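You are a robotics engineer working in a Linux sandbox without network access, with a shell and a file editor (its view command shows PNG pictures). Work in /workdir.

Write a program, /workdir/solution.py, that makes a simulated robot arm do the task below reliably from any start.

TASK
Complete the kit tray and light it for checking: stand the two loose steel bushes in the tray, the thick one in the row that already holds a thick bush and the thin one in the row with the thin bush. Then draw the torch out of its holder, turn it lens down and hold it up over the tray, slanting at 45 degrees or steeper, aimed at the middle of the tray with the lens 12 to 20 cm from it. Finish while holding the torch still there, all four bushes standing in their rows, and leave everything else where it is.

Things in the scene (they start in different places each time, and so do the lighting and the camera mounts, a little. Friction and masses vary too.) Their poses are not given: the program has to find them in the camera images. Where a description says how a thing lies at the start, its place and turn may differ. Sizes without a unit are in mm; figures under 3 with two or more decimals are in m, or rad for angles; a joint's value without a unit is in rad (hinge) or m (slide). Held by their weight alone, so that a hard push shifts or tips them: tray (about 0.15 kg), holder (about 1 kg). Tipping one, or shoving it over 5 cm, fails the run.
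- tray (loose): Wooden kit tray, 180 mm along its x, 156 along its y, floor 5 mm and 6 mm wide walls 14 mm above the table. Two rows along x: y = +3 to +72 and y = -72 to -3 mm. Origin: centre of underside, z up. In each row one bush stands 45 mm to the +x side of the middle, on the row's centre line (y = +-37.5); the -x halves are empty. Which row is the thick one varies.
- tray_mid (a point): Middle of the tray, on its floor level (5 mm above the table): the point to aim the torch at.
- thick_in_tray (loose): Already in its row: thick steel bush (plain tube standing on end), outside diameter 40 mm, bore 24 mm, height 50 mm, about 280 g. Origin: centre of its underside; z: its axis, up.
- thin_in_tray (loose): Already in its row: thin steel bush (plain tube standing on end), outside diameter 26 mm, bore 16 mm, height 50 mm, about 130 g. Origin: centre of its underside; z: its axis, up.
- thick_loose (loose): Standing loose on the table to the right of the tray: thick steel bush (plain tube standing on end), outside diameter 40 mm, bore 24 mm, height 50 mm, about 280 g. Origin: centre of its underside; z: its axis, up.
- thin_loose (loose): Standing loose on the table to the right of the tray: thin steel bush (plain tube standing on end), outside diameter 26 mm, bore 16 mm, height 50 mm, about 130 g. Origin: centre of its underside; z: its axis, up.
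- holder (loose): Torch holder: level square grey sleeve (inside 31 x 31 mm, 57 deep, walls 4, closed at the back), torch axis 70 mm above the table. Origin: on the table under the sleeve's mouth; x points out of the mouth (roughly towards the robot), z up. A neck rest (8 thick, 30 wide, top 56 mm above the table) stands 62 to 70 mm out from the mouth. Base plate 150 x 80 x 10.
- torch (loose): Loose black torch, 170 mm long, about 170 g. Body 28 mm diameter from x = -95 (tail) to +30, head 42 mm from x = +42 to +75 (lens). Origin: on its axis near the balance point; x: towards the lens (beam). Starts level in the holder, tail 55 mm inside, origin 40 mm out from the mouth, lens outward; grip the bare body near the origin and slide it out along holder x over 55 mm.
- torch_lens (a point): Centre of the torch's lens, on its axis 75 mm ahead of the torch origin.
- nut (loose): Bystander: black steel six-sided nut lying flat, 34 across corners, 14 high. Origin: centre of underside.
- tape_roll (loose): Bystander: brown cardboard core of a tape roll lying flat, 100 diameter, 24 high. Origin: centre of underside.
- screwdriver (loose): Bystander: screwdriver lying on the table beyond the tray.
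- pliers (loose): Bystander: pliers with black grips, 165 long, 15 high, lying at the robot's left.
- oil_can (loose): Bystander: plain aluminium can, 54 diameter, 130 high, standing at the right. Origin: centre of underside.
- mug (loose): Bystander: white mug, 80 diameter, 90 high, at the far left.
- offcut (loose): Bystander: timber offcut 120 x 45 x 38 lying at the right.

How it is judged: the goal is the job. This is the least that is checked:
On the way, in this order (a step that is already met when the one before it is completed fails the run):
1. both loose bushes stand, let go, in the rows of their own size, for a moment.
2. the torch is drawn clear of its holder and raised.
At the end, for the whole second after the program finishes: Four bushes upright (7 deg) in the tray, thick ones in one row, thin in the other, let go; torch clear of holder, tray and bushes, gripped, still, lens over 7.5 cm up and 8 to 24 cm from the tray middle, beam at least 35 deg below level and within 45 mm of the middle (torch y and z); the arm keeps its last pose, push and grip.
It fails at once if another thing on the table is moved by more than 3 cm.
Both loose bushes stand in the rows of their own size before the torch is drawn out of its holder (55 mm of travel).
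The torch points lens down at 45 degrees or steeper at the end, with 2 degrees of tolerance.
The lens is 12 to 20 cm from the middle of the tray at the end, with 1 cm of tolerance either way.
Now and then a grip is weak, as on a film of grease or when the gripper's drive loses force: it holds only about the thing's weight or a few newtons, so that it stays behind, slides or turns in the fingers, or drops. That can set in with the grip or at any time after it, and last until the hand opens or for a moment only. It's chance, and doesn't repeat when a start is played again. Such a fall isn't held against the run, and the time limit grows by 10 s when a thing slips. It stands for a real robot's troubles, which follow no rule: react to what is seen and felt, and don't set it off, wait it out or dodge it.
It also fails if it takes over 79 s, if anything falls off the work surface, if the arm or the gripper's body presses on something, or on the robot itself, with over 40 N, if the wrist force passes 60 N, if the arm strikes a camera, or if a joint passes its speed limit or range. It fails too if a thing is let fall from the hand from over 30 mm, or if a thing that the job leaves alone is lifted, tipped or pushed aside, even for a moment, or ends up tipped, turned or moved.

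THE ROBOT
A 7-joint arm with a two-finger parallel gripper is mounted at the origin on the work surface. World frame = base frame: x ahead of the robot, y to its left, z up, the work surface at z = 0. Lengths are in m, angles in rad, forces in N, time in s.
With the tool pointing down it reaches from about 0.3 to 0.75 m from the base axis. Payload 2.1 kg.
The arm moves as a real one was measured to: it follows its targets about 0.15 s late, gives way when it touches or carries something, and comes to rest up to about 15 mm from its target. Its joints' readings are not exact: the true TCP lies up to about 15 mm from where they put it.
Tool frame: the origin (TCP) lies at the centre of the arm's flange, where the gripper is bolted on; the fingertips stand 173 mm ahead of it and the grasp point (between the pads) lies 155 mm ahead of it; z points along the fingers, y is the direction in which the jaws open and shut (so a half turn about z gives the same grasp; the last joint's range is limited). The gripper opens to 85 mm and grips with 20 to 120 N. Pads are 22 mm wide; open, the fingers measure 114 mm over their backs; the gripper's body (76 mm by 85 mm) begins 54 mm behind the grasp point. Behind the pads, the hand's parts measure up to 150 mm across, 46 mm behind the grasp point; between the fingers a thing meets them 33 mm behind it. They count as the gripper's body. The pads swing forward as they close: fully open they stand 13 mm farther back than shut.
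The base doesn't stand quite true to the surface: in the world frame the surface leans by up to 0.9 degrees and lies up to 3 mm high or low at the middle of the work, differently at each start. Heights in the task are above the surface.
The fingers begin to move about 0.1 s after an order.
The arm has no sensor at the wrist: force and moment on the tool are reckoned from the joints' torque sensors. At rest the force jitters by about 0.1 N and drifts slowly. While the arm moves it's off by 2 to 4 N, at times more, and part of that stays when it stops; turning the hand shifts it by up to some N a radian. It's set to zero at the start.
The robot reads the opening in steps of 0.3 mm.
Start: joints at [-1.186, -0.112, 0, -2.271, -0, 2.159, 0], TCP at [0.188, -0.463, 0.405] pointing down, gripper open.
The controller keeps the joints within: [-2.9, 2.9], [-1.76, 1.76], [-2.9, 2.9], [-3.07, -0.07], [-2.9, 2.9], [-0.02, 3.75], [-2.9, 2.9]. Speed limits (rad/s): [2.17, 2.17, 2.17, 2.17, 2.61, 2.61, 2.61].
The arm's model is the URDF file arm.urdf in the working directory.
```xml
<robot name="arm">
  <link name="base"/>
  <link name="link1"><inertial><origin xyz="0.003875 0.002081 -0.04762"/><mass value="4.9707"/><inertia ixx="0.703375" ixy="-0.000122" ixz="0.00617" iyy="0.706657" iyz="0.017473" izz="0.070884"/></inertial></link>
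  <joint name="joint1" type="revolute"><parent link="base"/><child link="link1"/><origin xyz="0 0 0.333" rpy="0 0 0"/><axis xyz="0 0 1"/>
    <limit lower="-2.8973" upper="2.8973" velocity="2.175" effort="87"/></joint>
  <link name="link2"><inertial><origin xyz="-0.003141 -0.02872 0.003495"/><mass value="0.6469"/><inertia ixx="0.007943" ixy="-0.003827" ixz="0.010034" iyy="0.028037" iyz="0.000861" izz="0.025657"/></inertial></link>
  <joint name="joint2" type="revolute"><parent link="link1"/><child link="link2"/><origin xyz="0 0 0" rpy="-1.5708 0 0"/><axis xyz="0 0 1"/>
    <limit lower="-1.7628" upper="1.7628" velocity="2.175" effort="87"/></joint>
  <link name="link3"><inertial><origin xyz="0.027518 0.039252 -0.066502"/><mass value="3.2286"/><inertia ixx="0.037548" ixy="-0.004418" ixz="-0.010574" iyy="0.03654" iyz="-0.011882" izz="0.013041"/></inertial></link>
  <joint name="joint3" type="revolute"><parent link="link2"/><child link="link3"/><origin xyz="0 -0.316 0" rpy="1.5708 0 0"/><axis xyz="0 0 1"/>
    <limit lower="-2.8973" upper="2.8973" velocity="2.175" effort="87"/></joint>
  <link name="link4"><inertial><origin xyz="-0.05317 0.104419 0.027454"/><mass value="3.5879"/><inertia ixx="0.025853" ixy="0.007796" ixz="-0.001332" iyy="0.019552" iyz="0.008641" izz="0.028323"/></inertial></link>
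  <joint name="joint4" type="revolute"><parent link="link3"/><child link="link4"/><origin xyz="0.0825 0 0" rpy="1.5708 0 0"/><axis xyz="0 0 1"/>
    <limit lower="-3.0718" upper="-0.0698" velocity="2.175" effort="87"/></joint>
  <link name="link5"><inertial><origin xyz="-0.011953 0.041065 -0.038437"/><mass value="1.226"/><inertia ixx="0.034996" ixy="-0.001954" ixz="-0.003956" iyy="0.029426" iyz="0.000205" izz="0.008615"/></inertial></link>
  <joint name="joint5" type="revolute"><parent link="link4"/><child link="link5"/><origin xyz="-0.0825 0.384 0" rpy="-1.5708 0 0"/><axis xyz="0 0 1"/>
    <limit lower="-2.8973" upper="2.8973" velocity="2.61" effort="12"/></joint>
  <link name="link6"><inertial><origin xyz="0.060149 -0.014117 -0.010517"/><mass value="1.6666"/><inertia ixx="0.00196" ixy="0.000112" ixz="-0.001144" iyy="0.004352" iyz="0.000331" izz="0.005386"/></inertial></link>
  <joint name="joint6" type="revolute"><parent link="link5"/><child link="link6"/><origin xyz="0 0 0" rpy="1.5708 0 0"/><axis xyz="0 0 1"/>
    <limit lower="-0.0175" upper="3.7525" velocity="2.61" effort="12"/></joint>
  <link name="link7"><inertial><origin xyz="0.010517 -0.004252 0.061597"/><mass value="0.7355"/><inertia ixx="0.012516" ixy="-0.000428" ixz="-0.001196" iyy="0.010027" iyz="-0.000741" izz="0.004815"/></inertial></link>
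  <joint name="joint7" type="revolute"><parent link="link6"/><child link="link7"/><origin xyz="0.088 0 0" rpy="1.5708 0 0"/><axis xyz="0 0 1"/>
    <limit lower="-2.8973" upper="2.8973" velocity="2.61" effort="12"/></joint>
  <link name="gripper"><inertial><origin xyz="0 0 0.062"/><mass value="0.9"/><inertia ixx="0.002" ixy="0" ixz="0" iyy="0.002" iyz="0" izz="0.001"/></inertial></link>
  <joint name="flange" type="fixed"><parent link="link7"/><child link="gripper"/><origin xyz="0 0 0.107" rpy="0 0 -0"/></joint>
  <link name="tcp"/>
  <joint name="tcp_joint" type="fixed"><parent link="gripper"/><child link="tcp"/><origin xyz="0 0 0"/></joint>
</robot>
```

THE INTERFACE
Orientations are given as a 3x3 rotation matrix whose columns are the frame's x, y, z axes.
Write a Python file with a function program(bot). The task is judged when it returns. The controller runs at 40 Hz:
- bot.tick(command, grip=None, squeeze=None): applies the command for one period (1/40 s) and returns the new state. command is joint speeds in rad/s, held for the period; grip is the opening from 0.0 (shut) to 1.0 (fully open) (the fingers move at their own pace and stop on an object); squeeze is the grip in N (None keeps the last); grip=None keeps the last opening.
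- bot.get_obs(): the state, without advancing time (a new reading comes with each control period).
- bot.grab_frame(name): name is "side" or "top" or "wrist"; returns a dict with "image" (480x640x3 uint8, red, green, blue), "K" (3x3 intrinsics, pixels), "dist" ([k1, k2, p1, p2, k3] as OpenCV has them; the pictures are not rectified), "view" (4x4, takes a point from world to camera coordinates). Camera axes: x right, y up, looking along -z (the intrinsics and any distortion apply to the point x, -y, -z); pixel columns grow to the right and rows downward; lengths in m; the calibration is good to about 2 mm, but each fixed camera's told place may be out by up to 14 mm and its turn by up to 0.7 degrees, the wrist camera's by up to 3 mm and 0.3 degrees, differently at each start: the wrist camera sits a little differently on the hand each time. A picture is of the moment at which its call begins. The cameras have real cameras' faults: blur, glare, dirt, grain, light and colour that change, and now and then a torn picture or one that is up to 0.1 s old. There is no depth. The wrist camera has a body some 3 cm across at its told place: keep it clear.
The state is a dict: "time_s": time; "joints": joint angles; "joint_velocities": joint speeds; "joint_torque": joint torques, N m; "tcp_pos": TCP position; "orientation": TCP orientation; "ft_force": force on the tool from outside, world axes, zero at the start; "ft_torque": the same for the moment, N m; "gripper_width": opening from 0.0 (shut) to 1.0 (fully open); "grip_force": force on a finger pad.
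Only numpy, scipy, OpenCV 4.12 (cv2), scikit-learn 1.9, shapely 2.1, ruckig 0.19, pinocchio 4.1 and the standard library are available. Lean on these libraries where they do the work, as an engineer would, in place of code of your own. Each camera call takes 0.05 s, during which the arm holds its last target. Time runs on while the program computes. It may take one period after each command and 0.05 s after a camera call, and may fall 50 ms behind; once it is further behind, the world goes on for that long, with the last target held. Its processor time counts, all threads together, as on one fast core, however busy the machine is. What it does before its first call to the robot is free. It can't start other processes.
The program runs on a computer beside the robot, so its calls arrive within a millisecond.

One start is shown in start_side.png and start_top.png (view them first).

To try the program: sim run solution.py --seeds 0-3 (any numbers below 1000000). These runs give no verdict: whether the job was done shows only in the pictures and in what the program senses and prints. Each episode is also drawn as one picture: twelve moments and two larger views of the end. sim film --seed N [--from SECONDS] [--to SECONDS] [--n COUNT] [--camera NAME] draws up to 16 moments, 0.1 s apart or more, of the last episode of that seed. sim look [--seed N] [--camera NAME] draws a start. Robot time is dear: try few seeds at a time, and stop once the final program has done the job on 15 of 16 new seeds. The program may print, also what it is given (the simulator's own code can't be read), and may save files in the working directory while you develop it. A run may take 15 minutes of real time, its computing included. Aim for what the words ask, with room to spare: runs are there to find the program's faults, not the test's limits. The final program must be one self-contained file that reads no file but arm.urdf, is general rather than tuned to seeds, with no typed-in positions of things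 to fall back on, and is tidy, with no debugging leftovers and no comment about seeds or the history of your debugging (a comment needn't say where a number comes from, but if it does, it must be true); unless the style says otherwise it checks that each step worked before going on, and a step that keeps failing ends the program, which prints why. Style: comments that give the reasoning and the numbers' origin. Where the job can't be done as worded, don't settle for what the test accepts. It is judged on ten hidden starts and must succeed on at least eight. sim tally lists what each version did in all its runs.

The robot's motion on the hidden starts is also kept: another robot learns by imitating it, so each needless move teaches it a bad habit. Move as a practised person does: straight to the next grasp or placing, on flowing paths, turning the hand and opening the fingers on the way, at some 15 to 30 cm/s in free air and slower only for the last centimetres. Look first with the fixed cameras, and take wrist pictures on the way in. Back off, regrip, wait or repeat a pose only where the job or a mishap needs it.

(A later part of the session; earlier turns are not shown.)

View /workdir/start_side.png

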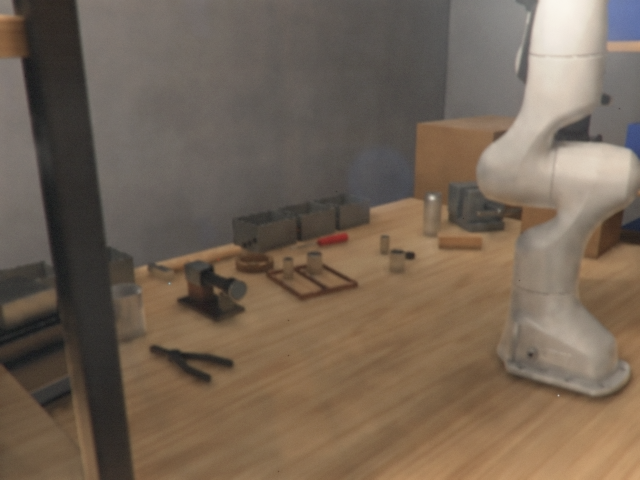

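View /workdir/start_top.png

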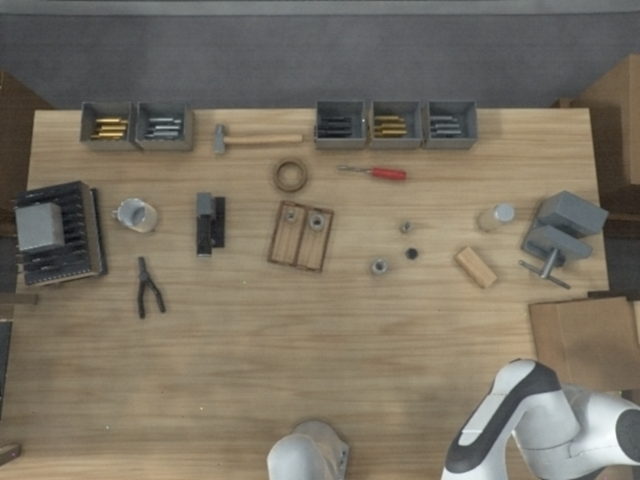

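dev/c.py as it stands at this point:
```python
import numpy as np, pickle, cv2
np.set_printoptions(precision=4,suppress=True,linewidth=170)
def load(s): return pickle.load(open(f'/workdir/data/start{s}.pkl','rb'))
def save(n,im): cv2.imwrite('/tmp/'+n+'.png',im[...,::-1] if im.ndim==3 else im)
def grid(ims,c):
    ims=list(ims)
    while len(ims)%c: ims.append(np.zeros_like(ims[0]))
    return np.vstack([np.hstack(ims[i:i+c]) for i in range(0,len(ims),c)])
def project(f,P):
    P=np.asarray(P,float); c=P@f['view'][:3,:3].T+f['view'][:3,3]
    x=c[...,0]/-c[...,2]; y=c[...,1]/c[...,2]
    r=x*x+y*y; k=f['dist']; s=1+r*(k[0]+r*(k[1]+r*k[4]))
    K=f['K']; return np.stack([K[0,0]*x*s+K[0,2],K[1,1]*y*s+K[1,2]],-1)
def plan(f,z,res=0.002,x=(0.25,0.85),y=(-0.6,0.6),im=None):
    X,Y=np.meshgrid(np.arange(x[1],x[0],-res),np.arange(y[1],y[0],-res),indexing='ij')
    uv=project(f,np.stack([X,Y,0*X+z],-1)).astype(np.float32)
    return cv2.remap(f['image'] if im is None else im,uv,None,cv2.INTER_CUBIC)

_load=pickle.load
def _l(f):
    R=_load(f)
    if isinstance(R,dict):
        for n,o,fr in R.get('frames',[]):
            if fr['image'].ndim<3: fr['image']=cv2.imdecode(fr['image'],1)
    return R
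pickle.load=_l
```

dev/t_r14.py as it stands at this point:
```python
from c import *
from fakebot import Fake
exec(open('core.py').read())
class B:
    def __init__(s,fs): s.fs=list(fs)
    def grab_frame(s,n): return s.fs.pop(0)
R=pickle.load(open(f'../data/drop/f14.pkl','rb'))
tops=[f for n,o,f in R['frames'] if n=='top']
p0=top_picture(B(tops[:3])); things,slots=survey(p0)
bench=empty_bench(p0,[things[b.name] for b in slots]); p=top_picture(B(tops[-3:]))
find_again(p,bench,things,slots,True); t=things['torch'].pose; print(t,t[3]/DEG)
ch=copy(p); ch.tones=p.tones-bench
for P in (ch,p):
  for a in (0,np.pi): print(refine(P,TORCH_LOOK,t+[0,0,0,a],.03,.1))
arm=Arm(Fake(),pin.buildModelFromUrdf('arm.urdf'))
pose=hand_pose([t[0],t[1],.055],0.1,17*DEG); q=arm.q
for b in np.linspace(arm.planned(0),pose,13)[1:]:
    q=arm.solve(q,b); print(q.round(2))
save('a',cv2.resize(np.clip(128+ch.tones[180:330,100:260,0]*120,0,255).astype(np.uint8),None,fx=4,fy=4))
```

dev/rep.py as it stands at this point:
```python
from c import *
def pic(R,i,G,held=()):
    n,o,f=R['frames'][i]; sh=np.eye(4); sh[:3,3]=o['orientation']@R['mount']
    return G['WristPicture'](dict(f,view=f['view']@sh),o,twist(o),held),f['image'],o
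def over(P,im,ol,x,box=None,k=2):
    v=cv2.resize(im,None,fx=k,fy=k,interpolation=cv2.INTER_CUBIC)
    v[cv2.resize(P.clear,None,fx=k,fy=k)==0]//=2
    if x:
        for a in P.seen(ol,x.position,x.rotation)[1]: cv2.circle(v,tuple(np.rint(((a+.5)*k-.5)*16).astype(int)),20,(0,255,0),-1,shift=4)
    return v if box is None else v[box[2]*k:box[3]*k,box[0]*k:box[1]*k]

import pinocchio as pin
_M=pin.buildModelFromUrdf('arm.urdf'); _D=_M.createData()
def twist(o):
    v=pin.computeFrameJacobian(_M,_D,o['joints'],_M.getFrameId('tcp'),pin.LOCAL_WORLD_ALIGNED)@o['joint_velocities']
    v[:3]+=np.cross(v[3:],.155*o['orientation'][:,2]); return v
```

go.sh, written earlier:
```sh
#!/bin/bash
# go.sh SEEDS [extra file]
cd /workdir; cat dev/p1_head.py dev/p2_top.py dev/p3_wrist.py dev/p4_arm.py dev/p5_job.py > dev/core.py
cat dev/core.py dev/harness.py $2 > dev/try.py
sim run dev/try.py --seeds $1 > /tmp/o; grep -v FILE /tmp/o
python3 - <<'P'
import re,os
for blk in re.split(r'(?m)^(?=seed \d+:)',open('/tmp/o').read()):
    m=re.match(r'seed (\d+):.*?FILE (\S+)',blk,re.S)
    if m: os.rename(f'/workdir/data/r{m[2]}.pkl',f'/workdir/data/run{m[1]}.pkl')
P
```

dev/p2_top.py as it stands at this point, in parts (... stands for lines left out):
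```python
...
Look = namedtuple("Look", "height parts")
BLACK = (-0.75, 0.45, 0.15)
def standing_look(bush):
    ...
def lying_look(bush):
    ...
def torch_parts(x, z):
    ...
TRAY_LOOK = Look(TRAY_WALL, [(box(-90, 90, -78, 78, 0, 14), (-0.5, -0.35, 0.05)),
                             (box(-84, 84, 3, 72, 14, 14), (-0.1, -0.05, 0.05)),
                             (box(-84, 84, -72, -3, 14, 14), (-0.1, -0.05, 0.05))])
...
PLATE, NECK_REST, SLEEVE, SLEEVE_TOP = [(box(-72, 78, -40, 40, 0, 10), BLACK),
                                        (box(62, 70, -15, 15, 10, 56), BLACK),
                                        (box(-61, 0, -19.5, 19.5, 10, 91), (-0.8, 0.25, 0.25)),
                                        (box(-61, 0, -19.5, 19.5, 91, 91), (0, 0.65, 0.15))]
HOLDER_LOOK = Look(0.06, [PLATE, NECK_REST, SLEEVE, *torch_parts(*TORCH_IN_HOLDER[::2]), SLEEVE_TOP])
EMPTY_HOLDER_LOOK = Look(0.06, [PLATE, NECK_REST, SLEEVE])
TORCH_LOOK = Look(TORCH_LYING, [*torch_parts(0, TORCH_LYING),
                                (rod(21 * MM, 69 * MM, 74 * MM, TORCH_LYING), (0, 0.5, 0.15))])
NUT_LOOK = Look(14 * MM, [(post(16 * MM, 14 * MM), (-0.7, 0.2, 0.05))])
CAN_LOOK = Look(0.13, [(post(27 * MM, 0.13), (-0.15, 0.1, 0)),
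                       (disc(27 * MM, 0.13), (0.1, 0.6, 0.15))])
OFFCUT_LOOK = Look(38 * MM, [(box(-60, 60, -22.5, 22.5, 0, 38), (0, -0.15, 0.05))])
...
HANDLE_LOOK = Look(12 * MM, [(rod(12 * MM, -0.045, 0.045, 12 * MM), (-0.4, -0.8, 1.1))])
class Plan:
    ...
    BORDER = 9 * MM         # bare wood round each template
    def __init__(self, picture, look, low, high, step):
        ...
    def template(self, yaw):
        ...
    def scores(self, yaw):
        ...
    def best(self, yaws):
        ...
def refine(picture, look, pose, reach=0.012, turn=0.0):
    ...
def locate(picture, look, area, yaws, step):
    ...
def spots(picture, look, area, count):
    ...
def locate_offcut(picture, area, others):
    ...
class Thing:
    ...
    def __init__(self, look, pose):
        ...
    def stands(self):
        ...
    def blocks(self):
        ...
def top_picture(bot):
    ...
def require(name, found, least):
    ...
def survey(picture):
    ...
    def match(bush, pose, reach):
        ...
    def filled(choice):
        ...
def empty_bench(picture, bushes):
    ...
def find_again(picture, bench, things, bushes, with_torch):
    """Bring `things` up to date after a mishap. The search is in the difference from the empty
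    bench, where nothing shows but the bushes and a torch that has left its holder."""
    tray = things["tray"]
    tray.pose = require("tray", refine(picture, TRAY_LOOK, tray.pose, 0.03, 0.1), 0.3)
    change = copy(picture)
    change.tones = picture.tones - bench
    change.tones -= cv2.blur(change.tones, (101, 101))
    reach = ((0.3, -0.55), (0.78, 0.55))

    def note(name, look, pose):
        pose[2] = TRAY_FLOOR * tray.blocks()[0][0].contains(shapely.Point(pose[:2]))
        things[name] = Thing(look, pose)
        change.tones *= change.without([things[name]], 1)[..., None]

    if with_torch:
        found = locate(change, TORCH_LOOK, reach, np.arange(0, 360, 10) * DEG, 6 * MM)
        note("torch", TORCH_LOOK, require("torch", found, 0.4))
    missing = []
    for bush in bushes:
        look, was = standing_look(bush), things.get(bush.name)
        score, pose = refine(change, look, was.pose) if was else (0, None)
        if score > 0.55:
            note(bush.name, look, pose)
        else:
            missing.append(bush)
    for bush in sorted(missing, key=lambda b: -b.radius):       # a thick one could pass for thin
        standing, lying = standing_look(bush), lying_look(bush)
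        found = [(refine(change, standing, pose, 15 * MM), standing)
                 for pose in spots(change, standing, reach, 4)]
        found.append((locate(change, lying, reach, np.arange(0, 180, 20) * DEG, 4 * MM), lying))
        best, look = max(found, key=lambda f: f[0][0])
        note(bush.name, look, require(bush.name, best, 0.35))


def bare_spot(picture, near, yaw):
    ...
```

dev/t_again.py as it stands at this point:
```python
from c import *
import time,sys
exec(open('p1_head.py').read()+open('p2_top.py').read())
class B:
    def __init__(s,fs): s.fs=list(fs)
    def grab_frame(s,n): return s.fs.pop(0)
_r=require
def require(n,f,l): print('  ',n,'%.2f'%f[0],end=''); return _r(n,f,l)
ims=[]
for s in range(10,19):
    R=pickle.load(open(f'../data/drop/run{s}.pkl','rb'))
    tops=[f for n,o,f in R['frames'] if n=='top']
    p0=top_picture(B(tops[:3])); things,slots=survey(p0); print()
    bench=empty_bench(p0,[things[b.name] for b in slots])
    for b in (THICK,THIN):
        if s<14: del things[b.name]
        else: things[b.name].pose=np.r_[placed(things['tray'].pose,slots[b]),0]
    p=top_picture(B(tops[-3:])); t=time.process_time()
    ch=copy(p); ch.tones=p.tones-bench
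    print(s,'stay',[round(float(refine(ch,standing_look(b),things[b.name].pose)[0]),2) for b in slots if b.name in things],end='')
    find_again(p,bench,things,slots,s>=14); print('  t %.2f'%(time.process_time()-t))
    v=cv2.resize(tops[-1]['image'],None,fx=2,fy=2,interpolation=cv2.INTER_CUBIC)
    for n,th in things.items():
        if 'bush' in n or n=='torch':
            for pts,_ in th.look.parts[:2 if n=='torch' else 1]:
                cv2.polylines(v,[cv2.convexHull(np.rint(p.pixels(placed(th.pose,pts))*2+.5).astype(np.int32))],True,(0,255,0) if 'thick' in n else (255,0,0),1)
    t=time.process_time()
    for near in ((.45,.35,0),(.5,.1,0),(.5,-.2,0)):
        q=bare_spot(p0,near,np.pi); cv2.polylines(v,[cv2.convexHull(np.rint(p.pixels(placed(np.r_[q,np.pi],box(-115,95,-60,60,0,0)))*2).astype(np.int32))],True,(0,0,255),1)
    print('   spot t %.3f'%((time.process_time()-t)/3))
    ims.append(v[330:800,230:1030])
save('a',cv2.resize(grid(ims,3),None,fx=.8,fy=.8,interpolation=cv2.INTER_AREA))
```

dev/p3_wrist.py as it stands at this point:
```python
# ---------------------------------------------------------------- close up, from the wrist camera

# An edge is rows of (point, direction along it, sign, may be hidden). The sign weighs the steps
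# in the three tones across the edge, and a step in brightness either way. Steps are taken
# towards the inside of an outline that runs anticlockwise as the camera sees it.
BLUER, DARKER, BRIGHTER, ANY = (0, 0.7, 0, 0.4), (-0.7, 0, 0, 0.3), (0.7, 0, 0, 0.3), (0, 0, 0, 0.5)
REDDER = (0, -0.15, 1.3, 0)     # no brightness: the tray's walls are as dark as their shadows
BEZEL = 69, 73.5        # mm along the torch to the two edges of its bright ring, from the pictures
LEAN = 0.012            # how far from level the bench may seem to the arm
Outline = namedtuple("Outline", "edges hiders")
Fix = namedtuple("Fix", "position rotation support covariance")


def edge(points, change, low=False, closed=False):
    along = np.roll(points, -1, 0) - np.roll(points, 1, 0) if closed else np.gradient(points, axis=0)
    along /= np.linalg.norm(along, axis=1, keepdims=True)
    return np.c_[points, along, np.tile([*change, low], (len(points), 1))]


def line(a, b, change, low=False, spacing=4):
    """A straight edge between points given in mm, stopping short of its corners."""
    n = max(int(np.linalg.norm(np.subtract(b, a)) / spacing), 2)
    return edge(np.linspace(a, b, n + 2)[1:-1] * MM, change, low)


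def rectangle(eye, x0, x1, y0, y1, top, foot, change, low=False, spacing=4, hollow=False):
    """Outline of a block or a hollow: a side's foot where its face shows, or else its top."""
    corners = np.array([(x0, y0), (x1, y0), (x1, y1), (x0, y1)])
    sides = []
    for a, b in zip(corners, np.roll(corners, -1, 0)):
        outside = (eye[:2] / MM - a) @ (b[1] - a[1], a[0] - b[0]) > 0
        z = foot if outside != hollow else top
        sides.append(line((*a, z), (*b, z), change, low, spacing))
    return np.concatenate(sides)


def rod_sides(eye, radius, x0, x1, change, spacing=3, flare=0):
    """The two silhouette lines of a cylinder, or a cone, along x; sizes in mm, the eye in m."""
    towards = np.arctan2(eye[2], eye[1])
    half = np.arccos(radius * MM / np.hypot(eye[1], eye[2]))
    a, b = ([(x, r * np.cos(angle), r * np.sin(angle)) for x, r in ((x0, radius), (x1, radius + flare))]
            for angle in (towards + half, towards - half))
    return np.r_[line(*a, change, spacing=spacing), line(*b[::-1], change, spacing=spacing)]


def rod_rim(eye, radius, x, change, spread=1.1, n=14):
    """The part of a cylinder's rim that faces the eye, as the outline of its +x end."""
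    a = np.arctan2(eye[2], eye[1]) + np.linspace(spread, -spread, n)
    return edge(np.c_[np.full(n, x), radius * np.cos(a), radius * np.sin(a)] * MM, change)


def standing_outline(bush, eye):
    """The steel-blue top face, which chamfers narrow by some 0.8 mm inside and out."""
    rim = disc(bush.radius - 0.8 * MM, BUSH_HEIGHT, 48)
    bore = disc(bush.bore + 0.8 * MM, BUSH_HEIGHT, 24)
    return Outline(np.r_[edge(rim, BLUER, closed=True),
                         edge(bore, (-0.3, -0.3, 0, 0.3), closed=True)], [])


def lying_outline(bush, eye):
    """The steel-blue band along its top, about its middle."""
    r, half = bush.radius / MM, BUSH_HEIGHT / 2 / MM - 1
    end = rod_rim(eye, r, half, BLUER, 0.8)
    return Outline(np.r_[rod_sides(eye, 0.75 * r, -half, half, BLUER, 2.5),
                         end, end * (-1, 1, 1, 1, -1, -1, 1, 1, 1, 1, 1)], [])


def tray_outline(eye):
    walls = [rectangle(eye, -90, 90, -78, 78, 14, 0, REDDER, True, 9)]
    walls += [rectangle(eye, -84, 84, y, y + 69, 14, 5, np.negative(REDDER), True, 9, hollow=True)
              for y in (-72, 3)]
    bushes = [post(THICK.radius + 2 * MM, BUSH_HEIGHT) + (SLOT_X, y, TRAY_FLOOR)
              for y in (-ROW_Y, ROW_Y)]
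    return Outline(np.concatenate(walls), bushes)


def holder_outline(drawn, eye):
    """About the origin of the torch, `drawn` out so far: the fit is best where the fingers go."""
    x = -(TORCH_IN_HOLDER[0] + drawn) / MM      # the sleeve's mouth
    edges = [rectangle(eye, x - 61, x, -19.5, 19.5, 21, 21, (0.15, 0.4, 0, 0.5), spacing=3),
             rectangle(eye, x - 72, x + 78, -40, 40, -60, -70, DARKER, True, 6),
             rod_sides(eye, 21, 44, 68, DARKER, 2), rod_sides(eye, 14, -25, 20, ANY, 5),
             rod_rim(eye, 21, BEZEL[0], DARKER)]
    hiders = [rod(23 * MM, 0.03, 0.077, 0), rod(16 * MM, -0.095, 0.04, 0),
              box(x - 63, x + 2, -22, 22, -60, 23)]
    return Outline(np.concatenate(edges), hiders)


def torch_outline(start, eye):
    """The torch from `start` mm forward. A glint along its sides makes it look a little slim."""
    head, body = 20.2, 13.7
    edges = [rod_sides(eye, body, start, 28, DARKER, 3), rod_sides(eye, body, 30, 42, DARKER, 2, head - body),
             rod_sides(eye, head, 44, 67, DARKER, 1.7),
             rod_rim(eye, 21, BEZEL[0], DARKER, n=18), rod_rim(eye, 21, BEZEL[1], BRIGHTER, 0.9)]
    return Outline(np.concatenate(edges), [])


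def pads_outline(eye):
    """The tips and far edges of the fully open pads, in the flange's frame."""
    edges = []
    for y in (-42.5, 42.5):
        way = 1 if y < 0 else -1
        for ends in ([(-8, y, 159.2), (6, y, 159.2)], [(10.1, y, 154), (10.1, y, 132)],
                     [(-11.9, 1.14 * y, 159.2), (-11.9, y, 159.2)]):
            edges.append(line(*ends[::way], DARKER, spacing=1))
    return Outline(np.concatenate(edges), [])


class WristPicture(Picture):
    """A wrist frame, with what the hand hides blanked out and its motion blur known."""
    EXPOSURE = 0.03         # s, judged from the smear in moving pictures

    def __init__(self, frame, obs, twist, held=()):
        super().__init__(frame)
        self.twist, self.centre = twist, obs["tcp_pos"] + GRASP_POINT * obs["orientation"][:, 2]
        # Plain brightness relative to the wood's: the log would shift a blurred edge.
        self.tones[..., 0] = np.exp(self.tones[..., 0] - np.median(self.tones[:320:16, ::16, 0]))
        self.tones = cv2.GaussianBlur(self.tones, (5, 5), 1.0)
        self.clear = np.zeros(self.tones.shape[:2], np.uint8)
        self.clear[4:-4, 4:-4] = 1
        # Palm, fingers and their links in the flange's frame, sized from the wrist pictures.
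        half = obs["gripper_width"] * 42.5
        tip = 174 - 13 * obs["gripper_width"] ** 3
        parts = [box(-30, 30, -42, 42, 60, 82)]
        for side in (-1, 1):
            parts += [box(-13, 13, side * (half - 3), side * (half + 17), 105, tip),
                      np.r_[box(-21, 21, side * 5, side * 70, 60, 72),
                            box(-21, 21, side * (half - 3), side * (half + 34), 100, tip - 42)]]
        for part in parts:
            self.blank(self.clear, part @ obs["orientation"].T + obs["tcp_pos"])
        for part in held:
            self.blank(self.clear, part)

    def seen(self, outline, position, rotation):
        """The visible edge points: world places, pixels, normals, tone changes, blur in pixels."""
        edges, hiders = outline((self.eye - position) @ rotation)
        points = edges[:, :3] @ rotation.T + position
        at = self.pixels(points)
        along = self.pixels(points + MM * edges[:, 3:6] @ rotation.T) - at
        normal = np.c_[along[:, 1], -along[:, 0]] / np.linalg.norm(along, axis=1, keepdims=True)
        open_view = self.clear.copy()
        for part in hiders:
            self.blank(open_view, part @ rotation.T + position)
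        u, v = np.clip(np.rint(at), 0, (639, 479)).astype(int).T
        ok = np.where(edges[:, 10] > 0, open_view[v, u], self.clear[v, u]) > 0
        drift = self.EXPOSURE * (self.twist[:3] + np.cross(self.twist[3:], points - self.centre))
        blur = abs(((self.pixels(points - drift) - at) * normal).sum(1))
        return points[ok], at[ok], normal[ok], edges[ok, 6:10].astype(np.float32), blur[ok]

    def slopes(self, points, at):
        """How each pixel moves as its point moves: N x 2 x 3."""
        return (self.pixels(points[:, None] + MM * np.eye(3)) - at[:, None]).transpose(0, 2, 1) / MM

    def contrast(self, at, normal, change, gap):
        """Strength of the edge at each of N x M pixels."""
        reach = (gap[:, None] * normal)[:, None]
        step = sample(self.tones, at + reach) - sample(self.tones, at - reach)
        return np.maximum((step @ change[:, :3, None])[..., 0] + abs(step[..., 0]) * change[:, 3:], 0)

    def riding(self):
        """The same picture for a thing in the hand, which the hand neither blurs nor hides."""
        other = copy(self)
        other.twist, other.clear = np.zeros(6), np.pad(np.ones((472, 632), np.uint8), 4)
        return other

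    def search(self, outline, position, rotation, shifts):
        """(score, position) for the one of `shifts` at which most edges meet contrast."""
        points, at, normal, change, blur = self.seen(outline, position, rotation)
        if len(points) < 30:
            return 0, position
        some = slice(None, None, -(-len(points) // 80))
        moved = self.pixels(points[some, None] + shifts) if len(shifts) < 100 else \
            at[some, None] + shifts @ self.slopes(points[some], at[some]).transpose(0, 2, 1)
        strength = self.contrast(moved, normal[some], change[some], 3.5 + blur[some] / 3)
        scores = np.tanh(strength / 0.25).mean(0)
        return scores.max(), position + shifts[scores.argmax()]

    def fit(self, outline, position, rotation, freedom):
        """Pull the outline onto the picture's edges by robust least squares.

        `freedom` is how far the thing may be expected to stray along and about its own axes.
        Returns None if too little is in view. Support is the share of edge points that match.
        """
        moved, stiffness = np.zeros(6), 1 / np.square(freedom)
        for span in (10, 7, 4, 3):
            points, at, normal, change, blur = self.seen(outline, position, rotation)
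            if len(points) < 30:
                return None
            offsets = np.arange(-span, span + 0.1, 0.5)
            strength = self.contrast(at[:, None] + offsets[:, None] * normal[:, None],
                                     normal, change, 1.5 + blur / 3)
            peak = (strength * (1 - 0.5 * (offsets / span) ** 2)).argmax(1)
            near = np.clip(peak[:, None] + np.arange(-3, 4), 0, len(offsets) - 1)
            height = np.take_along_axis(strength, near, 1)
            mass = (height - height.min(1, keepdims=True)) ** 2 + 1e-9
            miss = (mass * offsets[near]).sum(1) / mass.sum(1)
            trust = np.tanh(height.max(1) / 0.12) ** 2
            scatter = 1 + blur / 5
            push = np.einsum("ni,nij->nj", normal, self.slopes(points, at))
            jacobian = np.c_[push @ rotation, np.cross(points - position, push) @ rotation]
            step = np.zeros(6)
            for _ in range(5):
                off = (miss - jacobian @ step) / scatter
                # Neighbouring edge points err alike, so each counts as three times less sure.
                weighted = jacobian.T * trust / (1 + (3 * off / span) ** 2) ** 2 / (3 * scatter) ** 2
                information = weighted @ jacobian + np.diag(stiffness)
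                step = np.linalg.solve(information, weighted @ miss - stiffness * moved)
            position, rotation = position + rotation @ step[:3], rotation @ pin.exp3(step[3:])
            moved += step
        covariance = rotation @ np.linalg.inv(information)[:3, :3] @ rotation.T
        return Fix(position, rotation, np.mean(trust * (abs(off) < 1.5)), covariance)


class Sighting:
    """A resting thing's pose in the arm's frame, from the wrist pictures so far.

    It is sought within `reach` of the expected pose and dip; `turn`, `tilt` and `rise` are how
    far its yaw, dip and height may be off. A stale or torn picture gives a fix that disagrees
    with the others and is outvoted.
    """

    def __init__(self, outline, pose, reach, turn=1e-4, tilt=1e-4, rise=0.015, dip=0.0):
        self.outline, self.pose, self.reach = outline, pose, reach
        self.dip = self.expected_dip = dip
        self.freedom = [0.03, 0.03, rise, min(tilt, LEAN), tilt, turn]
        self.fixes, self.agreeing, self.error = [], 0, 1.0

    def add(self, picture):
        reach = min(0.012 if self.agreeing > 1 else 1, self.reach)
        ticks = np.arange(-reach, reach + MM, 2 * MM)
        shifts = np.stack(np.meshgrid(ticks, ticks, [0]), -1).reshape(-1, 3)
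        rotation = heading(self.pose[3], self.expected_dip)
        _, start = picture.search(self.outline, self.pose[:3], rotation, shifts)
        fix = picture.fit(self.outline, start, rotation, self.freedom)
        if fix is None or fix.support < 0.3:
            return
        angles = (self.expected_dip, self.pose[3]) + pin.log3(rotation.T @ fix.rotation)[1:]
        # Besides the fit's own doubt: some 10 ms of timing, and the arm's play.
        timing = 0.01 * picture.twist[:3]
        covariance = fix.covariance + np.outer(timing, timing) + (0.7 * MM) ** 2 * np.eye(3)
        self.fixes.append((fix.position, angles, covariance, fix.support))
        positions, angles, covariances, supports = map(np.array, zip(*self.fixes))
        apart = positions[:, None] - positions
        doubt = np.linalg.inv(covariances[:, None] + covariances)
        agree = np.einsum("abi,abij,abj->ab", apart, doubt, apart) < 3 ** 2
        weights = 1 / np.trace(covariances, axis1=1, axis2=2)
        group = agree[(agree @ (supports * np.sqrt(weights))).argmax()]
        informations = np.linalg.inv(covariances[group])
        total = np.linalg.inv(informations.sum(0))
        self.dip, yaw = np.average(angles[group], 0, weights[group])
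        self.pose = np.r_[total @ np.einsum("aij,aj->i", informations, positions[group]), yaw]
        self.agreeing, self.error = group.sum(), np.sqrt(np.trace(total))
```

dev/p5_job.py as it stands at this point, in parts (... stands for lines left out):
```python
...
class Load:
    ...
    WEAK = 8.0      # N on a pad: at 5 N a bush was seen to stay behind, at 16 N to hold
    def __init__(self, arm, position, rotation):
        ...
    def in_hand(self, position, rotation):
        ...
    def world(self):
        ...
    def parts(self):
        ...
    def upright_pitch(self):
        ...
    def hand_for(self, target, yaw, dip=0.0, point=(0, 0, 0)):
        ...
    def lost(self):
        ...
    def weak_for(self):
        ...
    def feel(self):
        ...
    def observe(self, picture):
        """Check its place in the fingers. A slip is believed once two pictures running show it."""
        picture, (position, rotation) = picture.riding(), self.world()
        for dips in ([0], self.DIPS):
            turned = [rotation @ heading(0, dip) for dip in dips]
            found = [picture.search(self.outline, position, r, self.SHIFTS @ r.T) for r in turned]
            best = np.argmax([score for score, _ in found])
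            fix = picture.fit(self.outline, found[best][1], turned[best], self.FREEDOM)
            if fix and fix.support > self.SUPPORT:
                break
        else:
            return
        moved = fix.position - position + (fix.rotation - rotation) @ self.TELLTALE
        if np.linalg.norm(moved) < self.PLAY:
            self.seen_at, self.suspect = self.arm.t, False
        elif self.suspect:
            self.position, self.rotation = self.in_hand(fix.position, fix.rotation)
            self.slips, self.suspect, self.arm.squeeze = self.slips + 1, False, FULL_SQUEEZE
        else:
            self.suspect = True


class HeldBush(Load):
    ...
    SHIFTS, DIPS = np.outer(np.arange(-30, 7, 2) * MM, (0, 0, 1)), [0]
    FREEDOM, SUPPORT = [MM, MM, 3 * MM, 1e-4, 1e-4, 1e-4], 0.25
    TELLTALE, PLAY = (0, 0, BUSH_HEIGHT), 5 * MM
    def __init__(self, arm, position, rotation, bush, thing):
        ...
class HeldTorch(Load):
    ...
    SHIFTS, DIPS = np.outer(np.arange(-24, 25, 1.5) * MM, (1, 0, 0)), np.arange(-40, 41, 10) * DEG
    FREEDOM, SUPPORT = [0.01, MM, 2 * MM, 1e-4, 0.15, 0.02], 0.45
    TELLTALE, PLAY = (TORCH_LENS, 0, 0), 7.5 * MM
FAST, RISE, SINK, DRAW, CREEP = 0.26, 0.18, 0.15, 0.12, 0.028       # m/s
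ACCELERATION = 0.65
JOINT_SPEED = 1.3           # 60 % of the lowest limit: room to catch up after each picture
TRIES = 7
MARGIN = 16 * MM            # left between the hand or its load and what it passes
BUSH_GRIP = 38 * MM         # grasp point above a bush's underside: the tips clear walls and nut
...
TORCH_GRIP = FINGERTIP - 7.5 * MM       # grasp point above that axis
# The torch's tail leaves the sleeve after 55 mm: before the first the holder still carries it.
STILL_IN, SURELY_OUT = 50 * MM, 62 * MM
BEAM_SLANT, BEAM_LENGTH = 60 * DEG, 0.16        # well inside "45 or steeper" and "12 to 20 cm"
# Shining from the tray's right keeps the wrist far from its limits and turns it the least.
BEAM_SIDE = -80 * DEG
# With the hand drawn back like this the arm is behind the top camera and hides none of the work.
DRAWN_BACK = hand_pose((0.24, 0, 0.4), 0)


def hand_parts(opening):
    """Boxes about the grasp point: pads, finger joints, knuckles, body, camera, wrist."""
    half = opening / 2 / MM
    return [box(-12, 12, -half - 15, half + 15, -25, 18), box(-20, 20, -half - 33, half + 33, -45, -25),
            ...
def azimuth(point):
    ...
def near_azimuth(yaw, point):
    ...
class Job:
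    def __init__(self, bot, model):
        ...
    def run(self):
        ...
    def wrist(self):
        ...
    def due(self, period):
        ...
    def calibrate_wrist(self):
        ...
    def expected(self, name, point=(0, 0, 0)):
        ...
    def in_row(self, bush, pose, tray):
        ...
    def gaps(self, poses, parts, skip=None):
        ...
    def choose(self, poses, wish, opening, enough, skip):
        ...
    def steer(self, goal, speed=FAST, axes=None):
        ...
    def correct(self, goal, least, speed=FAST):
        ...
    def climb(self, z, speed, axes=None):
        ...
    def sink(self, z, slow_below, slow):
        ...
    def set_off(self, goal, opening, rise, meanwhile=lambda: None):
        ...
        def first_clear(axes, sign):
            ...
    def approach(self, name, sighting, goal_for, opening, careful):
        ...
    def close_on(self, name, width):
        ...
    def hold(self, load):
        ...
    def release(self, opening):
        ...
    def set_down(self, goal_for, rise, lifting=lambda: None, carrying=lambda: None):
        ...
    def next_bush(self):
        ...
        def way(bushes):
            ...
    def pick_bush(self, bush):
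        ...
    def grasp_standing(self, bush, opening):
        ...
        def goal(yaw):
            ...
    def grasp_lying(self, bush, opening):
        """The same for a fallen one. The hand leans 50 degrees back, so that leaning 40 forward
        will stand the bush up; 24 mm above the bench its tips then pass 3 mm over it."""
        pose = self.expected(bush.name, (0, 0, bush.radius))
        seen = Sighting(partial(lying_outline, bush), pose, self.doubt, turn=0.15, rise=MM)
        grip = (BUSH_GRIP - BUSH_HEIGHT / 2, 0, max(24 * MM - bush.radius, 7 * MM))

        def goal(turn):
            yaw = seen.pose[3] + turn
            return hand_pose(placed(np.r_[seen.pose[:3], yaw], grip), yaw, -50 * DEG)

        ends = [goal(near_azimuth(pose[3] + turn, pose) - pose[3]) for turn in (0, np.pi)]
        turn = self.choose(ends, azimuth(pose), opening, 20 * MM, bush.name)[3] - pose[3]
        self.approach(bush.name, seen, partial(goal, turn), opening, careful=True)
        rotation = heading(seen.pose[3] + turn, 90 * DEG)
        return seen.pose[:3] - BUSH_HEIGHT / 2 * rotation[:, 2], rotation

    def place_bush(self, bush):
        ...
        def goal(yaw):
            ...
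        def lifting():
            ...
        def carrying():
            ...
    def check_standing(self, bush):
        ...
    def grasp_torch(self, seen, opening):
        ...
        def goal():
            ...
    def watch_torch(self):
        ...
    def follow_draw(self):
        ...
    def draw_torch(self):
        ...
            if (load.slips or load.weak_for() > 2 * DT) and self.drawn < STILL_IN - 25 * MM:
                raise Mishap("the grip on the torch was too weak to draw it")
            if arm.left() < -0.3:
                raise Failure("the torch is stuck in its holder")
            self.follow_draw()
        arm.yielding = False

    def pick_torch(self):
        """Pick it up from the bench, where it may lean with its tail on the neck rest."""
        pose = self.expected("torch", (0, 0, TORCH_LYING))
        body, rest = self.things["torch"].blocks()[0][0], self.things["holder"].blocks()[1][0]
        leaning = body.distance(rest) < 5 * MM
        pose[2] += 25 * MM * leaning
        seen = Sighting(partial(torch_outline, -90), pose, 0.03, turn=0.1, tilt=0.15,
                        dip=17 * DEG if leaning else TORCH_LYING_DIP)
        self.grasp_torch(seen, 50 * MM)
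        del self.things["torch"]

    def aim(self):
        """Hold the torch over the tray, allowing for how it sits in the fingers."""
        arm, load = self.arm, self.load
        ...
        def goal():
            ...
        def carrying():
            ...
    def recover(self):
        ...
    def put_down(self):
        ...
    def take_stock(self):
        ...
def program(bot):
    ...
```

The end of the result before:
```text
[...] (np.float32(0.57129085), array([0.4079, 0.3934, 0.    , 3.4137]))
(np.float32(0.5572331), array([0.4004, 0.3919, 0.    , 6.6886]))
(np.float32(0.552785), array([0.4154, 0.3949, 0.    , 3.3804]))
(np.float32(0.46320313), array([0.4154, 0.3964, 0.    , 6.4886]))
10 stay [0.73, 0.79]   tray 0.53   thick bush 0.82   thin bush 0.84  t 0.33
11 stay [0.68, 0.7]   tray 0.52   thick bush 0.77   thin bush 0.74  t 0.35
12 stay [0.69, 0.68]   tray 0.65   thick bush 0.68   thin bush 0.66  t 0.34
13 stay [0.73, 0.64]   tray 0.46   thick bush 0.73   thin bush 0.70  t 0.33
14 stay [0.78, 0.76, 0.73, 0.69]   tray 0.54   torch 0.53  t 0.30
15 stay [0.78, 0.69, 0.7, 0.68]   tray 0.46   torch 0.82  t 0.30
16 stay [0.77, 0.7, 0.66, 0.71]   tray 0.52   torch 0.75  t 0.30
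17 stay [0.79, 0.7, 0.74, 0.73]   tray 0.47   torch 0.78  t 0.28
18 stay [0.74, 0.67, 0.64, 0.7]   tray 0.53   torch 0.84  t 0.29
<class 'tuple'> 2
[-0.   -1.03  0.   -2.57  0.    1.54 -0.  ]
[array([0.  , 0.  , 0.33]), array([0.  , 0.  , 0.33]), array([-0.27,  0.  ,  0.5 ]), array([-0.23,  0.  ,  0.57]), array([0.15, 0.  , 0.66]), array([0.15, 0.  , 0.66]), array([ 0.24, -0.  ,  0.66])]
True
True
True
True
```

```bash
cd /workdir/dev; python3 - <<'E'
s=open('p2_top.py').read()
s=s.replace('''        found = locate(change, TORCH_LOOK, reach, np.arange(0, 360, 10) * DEG, 6 * MM)
        note("torch", TORCH_LOOK, require("torch", found, 0.4))
''','''        # Over something black it leaves no difference, so the plain picture has the last word.
        _, pose = locate(change, TORCH_LOOK, reach, np.arange(0, 360, 10) * DEG, 6 * MM)
        found = [refine(picture, TORCH_LOOK, pose + (0, 0, 0, turn), 0.04, 0.1) for turn in (0, np.pi)]
        note("torch", TORCH_LOOK, require("torch", max(found, key=lambda f: f[0]), 0.35))
''')
open('p2_top.py','w').write(s)
from c import *
for s in range(0,32,5):
    R=load(s)
    def walk(x):
        if isinstance(x,dict):
            if 'view' in x: print(np.linalg.inv(x['view'])[:3,3].round(2),end=' ')
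            else: [walk(v) for v in x.values()]
        elif isinstance(x,list): walk(x[0])
        elif isinstance(x,tuple): [walk(v) for v in x]
    walk(R); print()
E
cat p1_head.py p2_top.py p3_wrist.py p4_arm.py p5_job.py > core.py; python3 t_r14.py | head -1; python3 t_again.py | grep torch
cat > t_ly2.py <<'E'
from rep import *
exec(open('core.py').read())
G=globals()
for s,t0,t1,true in ((14,17,20,(.443,.382,.033,182.7)),(15,16.9,20,(.4993,.1606,.0176,184.8))):
    R=pickle.load(open(f'../data/drop/run{s}.pkl','rb'))
    Ps=[pic(R,i,G)[0] for i,(n,o,f) in enumerate(R['frames']) if n=='wrist' and t0<o['time_s']<t1][::-1]
    for z,dip in ((.017,-3),(.03,7),(.044,17)):
      for dx,dy,da in ((0,0,0),(-.025,.012,8),(.02,-.01,-8)):
        S=Sighting(partial(torch_outline,-90),np.array([true[0]+dx,true[1]+dy,z,(true[3]+da)*DEG]),.035,.1,.2,dip=dip*DEG)
        for P in Ps: S.add(P)
        print(s,z,dip,dx,(S.pose*[1e3,1e3,1e3,1/DEG]).round(1),round(S.dip/DEG,1),S.agreeing,[round(float(f[3]),2) for f in S.fixes])
E
python3 t_ly2.py
```

```text
[ 0.38 -0.02  1.2 ] [-0.44  0.96  0.53] [ 0.18 -0.39  0.37] 
[ 0.37 -0.01  1.2 ] [-0.46  0.96  0.55] [ 0.18 -0.39  0.37] 
[ 0.41 -0.02  1.23] [-0.42  0.98  0.58] [ 0.18 -0.39  0.37] 
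[ 0.37 -0.01  1.22] [-0.45  0.97  0.56] [ 0.18 -0.39  0.37] 
[0.38 0.03 1.23] [-0.46  0.96  0.51] [ 0.18 -0.39  0.37] 
[ 0.38 -0.01  1.22] [-0.43  0.97  0.57] [ 0.18 -0.39  0.37] 
[ 0.36 -0.02  1.19] [-0.42  0.98  0.51] [ 0.18 -0.39  0.37] 
[0.4219 0.3969 0.     3.3804] 193.6802813657945
14 stay [0.78, 0.76, 0.73, 0.69]   tray 0.54   torch 0.54  t 0.44
15 stay [0.78, 0.69, 0.7, 0.68]   tray 0.46   torch 0.79  t 0.41
16 stay [0.77, 0.7, 0.66, 0.71]   tray 0.52   torch 0.75  t 0.44
17 stay [0.79, 0.7, 0.74, 0.73]   tray 0.47   torch 0.76  t 0.38
18 stay [0.74, 0.67, 0.64, 0.7]   tray 0.53   torch 0.82  t 0.43
14 0.017 -3 0 [442.3 382.5  32.5 183. ] 8.8 4 [0.78, 0.8, 0.79, 0.79]
14 0.017 -3 -0.025 [442.3 382.5  32.6 183.1] 8.8 4 [0.77, 0.8, 0.79, 0.79]
14 0.017 -3 0.02 [441.2 383.3  34.2 183.1] 11.2 1 [0.79]
14 0.03 7 0 [442.5 382.5  34.1 182.9] 12.0 4 [0.79, 0.81, 0.8, 0.79]
14 0.03 7 -0.025 [442.5 382.5  34.2 183. ] 12.0 4 [0.79, 0.81, 0.8, 0.79]
14 0.03 7 0.02 [480.2 386.9  29.5 178.1] 10.1 1 [0.31]
14 0.044 17 0 [442.4 382.4  35.8 182.8] 15.1 4 [0.79, 0.8, 0.81, 0.81]
14 0.044 17 -0.025 [442.4 382.4  35.8 182.9] 15.1 4 [0.78, 0.8, 0.81, 0.81]
14 0.044 17 0.02 [442.2 374.1  43.4 173.4] 20.8 4 [0.32, 0.33, 0.32, 0.31]
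15 0.017 -3 0 [499.1 161.1  18.9 184.9] -3.1 4 [0.96, 0.96, 0.97, 0.97]
15 0.017 -3 -0.025 [500.1 167.5  18.5 193. ] -1.4 3 [0.33, 0.33, 0.46]
15 0.017 -3 0.02 [498.1 160.6  16.9 184.4] -4.3 1 [0.33, 0.31, 0.34, 0.97]
15 0.03 7 0 [499.6 161.3  19.3 185.4] -1.7 4 [0.96, 0.96, 0.97, 0.97]
15 0.03 7 -0.025 [499.8 161.3  19.4 185.7] -1.1 4 [0.96, 0.96, 0.97, 0.97]
15 0.03 7 0.02 [501.9 156.6  25.7 180.8] 5.7 4 [0.33, 0.34, 0.37, 0.45]
15 0.044 17 0 [500.1 161.5  19.8 186.2] 0.0 4 [0.96, 0.96, 0.97, 0.97]
15 0.044 17 -0.025 [500.3 161.6  19.8 186.5] 0.9 4 [0.96, 0.96, 0.97, 0.97]
15 0.044 17 0.02 [502.9 161.4  40.6 183.4] 14.9 4 [0.3, 0.33, 0.34, 0.4]
```

```bash
cd /workdir/dev; python3 - <<'E'
s=open('p3_wrist.py').read()
a=s.index("    def search"); b=s.index("    def fit")
s=s[:a]+'''    def search(self, outline, position, rotations, shifts):
        """Of some rotations, and shifts along the thing's axes, the pose at which most edges
        meet contrast."""
        best = 0, position, rotations[0]
        for rotation in rotations:
            points, at, normal, change, blur = self.seen(outline, position, rotation)
            if len(points) < 30:
                continue
            some, moves = slice(None, None, -(-len(points) // 80)), shifts @ rotation.T
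            if len(moves) < 100:
                moved = self.pixels(points[some, None] + moves)
            else:       # many shifts are level ones, for which the quick linear rule will do
                moved = at[some, None] + moves @ self.slopes(points[some], at[some]).transpose(0, 2, 1)
            strength = self.contrast(moved, normal[some], change[some], 3.5 + blur[some] / 3)
            scores = np.tanh(strength / 0.25).mean(0)
            if scores.max() > best[0]:
                best = scores.max(), position + moves[scores.argmax()], rotation
        return best[1:]

'''+s[b:]
s=s.replace('''    far its yaw, dip and height may be off. A stale or torn picture gives a fix that disagrees
    with the others and is outvoted.
''','''    far its yaw, dip and height may be off, and a fix needs the `least` support. A stale or torn
    picture gives a fix that disagrees with the others and is outvoted.
''')
s=s.replace('''rise=0.015, dip=0.0):
        self.outline, self.pose, self.reach = outline, pose, reach
''','''rise=0.015, dip=0.0, least=0.3):
        self.outline, self.pose, self.reach, self.turn, self.least = outline, pose, reach, turn, least
''')
s=s.replace('''        rotation = heading(self.pose[3], self.expected_dip)
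        _, start = picture.search(self.outline, self.pose[:3], rotation, shifts)
        fix = picture.fit(self.outline, start, rotation, self.freedom)
        if fix is None or fix.support < 0.3:
            return
''','''        rotation = heading(self.pose[3], self.expected_dip)
        steps = 0 if self.agreeing else int(self.turn / 0.07)       # the fit itself pulls in 0.06
        turned = [heading(0.07 * i) @ rotation for i in range(-steps, steps + 1)]
        fix = picture.fit(self.outline, *picture.search(self.outline, self.pose[:3], turned, shifts), self.freedom)
        if fix is None or fix.support < self.least:
            return
''')
s=s.replace('''        angles = (self.expected_dip, self.pose[3]) + pin.log3(rotation.T @ fix.rotation)[1:]
''','''        _, dip, turn = pin.rpy.matrixToRpy(heading(self.pose[3]).T @ fix.rotation)
''').replace("self.fixes.append((fix.position, angles, covariance","self.fixes.append((fix.position, (dip, self.pose[3] + turn), covariance")
open('p3_wrist.py','w').write(s)
s=open('p5_job.py').read()
s=s.replace('''            found = [picture.search(self.outline, position, r, self.SHIFTS @ r.T) for r in turned]
            best = np.argmax([score for score, _ in found])
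            fix = picture.fit(self.outline, found[best][1], turned[best], self.FREEDOM)
''','''            start = picture.search(self.outline, position, turned, self.SHIFTS)
            fix = picture.fit(self.outline, *start, self.FREEDOM)
''')
a=s.index("    def pick_torch"); b=s.index("    def aim")
s=s[:a]+'''    def pick_torch(self):
        """Pick it up from the bench. It may lie flat or lean by 20 degrees with its tail on the
        neck rest, so the fit starts in between."""
        pose = self.expected("torch", (0, 0, TORCH_LYING + 10 * MM))
        self.grasp_torch(Sighting(partial(torch_outline, -90), pose, 0.035, turn=0.22, tilt=0.25,
                                  dip=5 * DEG, least=0.55), 50 * MM)
        del self.things["torch"]

'''+s[b:]
s=s.replace("turn=0.15, rise=MM)","turn=0.15, rise=MM, least=0.45)").replace("hand_pose((0.24, 0, 0.4), 0)","hand_pose((0.27, 0, 0.38), 0)")
open('p5_job.py','w').write(s)
s=open('t_ly2.py').read()
s=s.replace("((.017,-3),(.03,7),(.044,17))","((.029,5),)").replace(".035,.1,.2,dip=dip*DEG)",".035,.22,.25,dip=dip*DEG,least=.55)").replace("(.02,-.01,-8))","(.02,-.01,-8),(-.02,.02,13))")
open('t_ly2.py','w').write(s)
E
cat p1_head.py p2_top.py p3_wrist.py p4_arm.py p5_job.py > core.py; python3 t_ly2.py
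cat > fault.sh <<'E'
#!/bin/bash
cd /workdir/dev; echo "$2" > faults; ./go.sh $1 dev/x_fault.py | grep -v -E "^1 run|printed:"; cp ../data/run$1.pkl ../data/drop/f$1.pkl
E
chmod +x fault.sh
./fault.sh 12 "{2:('drop',0.68),4:('weak',1.4)}"
./fault.sh 14 "{3:('drop',0.72)}"
```

```text
14 0.029 5 0 [442.5 382.5  34.1 182.9] 12.1 4 [0.79, 0.81, 0.8, 0.79]
14 0.029 5 -0.025 [442.5 382.5  34.2 182.9] 12.1 4 [0.79, 0.81, 0.8, 0.79]
14 0.029 5 0.02 [442.5 382.5  34.  182.9] 12.1 4 [0.79, 0.81, 0.8, 0.79]
14 0.029 5 -0.02 [442.5 382.5  34.2 182.9] 12.1 4 [0.79, 0.81, 0.8, 0.79]
15 0.029 5 0 [499.4 161.3  19.3 185.2] -2.3 4 [0.96, 0.96, 0.97, 0.97]
15 0.029 5 -0.025 [499.4 161.3  19.4 185.2] -2.3 4 [0.96, 0.96, 0.97, 0.97]
15 0.029 5 0.02 [499.4 161.2  19.3 185.2] -2.3 4 [0.96, 0.96, 0.97, 0.97]
15 0.029 5 -0.02 [499.4 161.3  19.4 185.2] -2.3 4 [0.96, 0.96, 0.97, 0.97]
seed 12: ran (22.17 s, 0.9 s of it while the program computed)
  peaks (forces smoothed over 0.04 s; joint_speed as a share of its limit): {'wrist_N': 8.25, 'joint_speed': 0.66}
      grip 1 3.18 w 24.6
      grip 2 9.38 w 37.8
    At 10.5 s the thick bush slipped from the fingers.
      grip 3 16.68 w 36.5
    Stopped: the torch is out of reach.
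      in-hand: +++++++++ maxF 21 min grip [59, 59, 59]
seed 12 drawn, picture: /workdir/pics/film_70_12.png
seed 14: ran (34.14 s, 1.07 s of it while the program computed)
  peaks (forces smoothed over 0.04 s; joint_speed as a share of its limit): {'wrist_N': 10.1, 'joint_speed': 0.8}
      grip 1 3.42 w 24.6
    At 3.7 s the grip on the thin bush was too weak.
      grip 2 6.40 w 24.0
      slip seen 8.43 thin bush [ 1.1 -0.2 43.1] -0.0
      grip 3 12.05 w 38.4
    At 13.2 s the thick bush slipped from the fingers.
      grip 4 20.62 w 37.4
      grip 5 29.12 w 25.6
      in-hand: +++?-?????++++++++++++++++ maxF 29 min grip [59, 119, 59, 59, 59, 59, 59, 59, 59]
seed 14 drawn, picture: /workdir/pics/film_71_14.png
```

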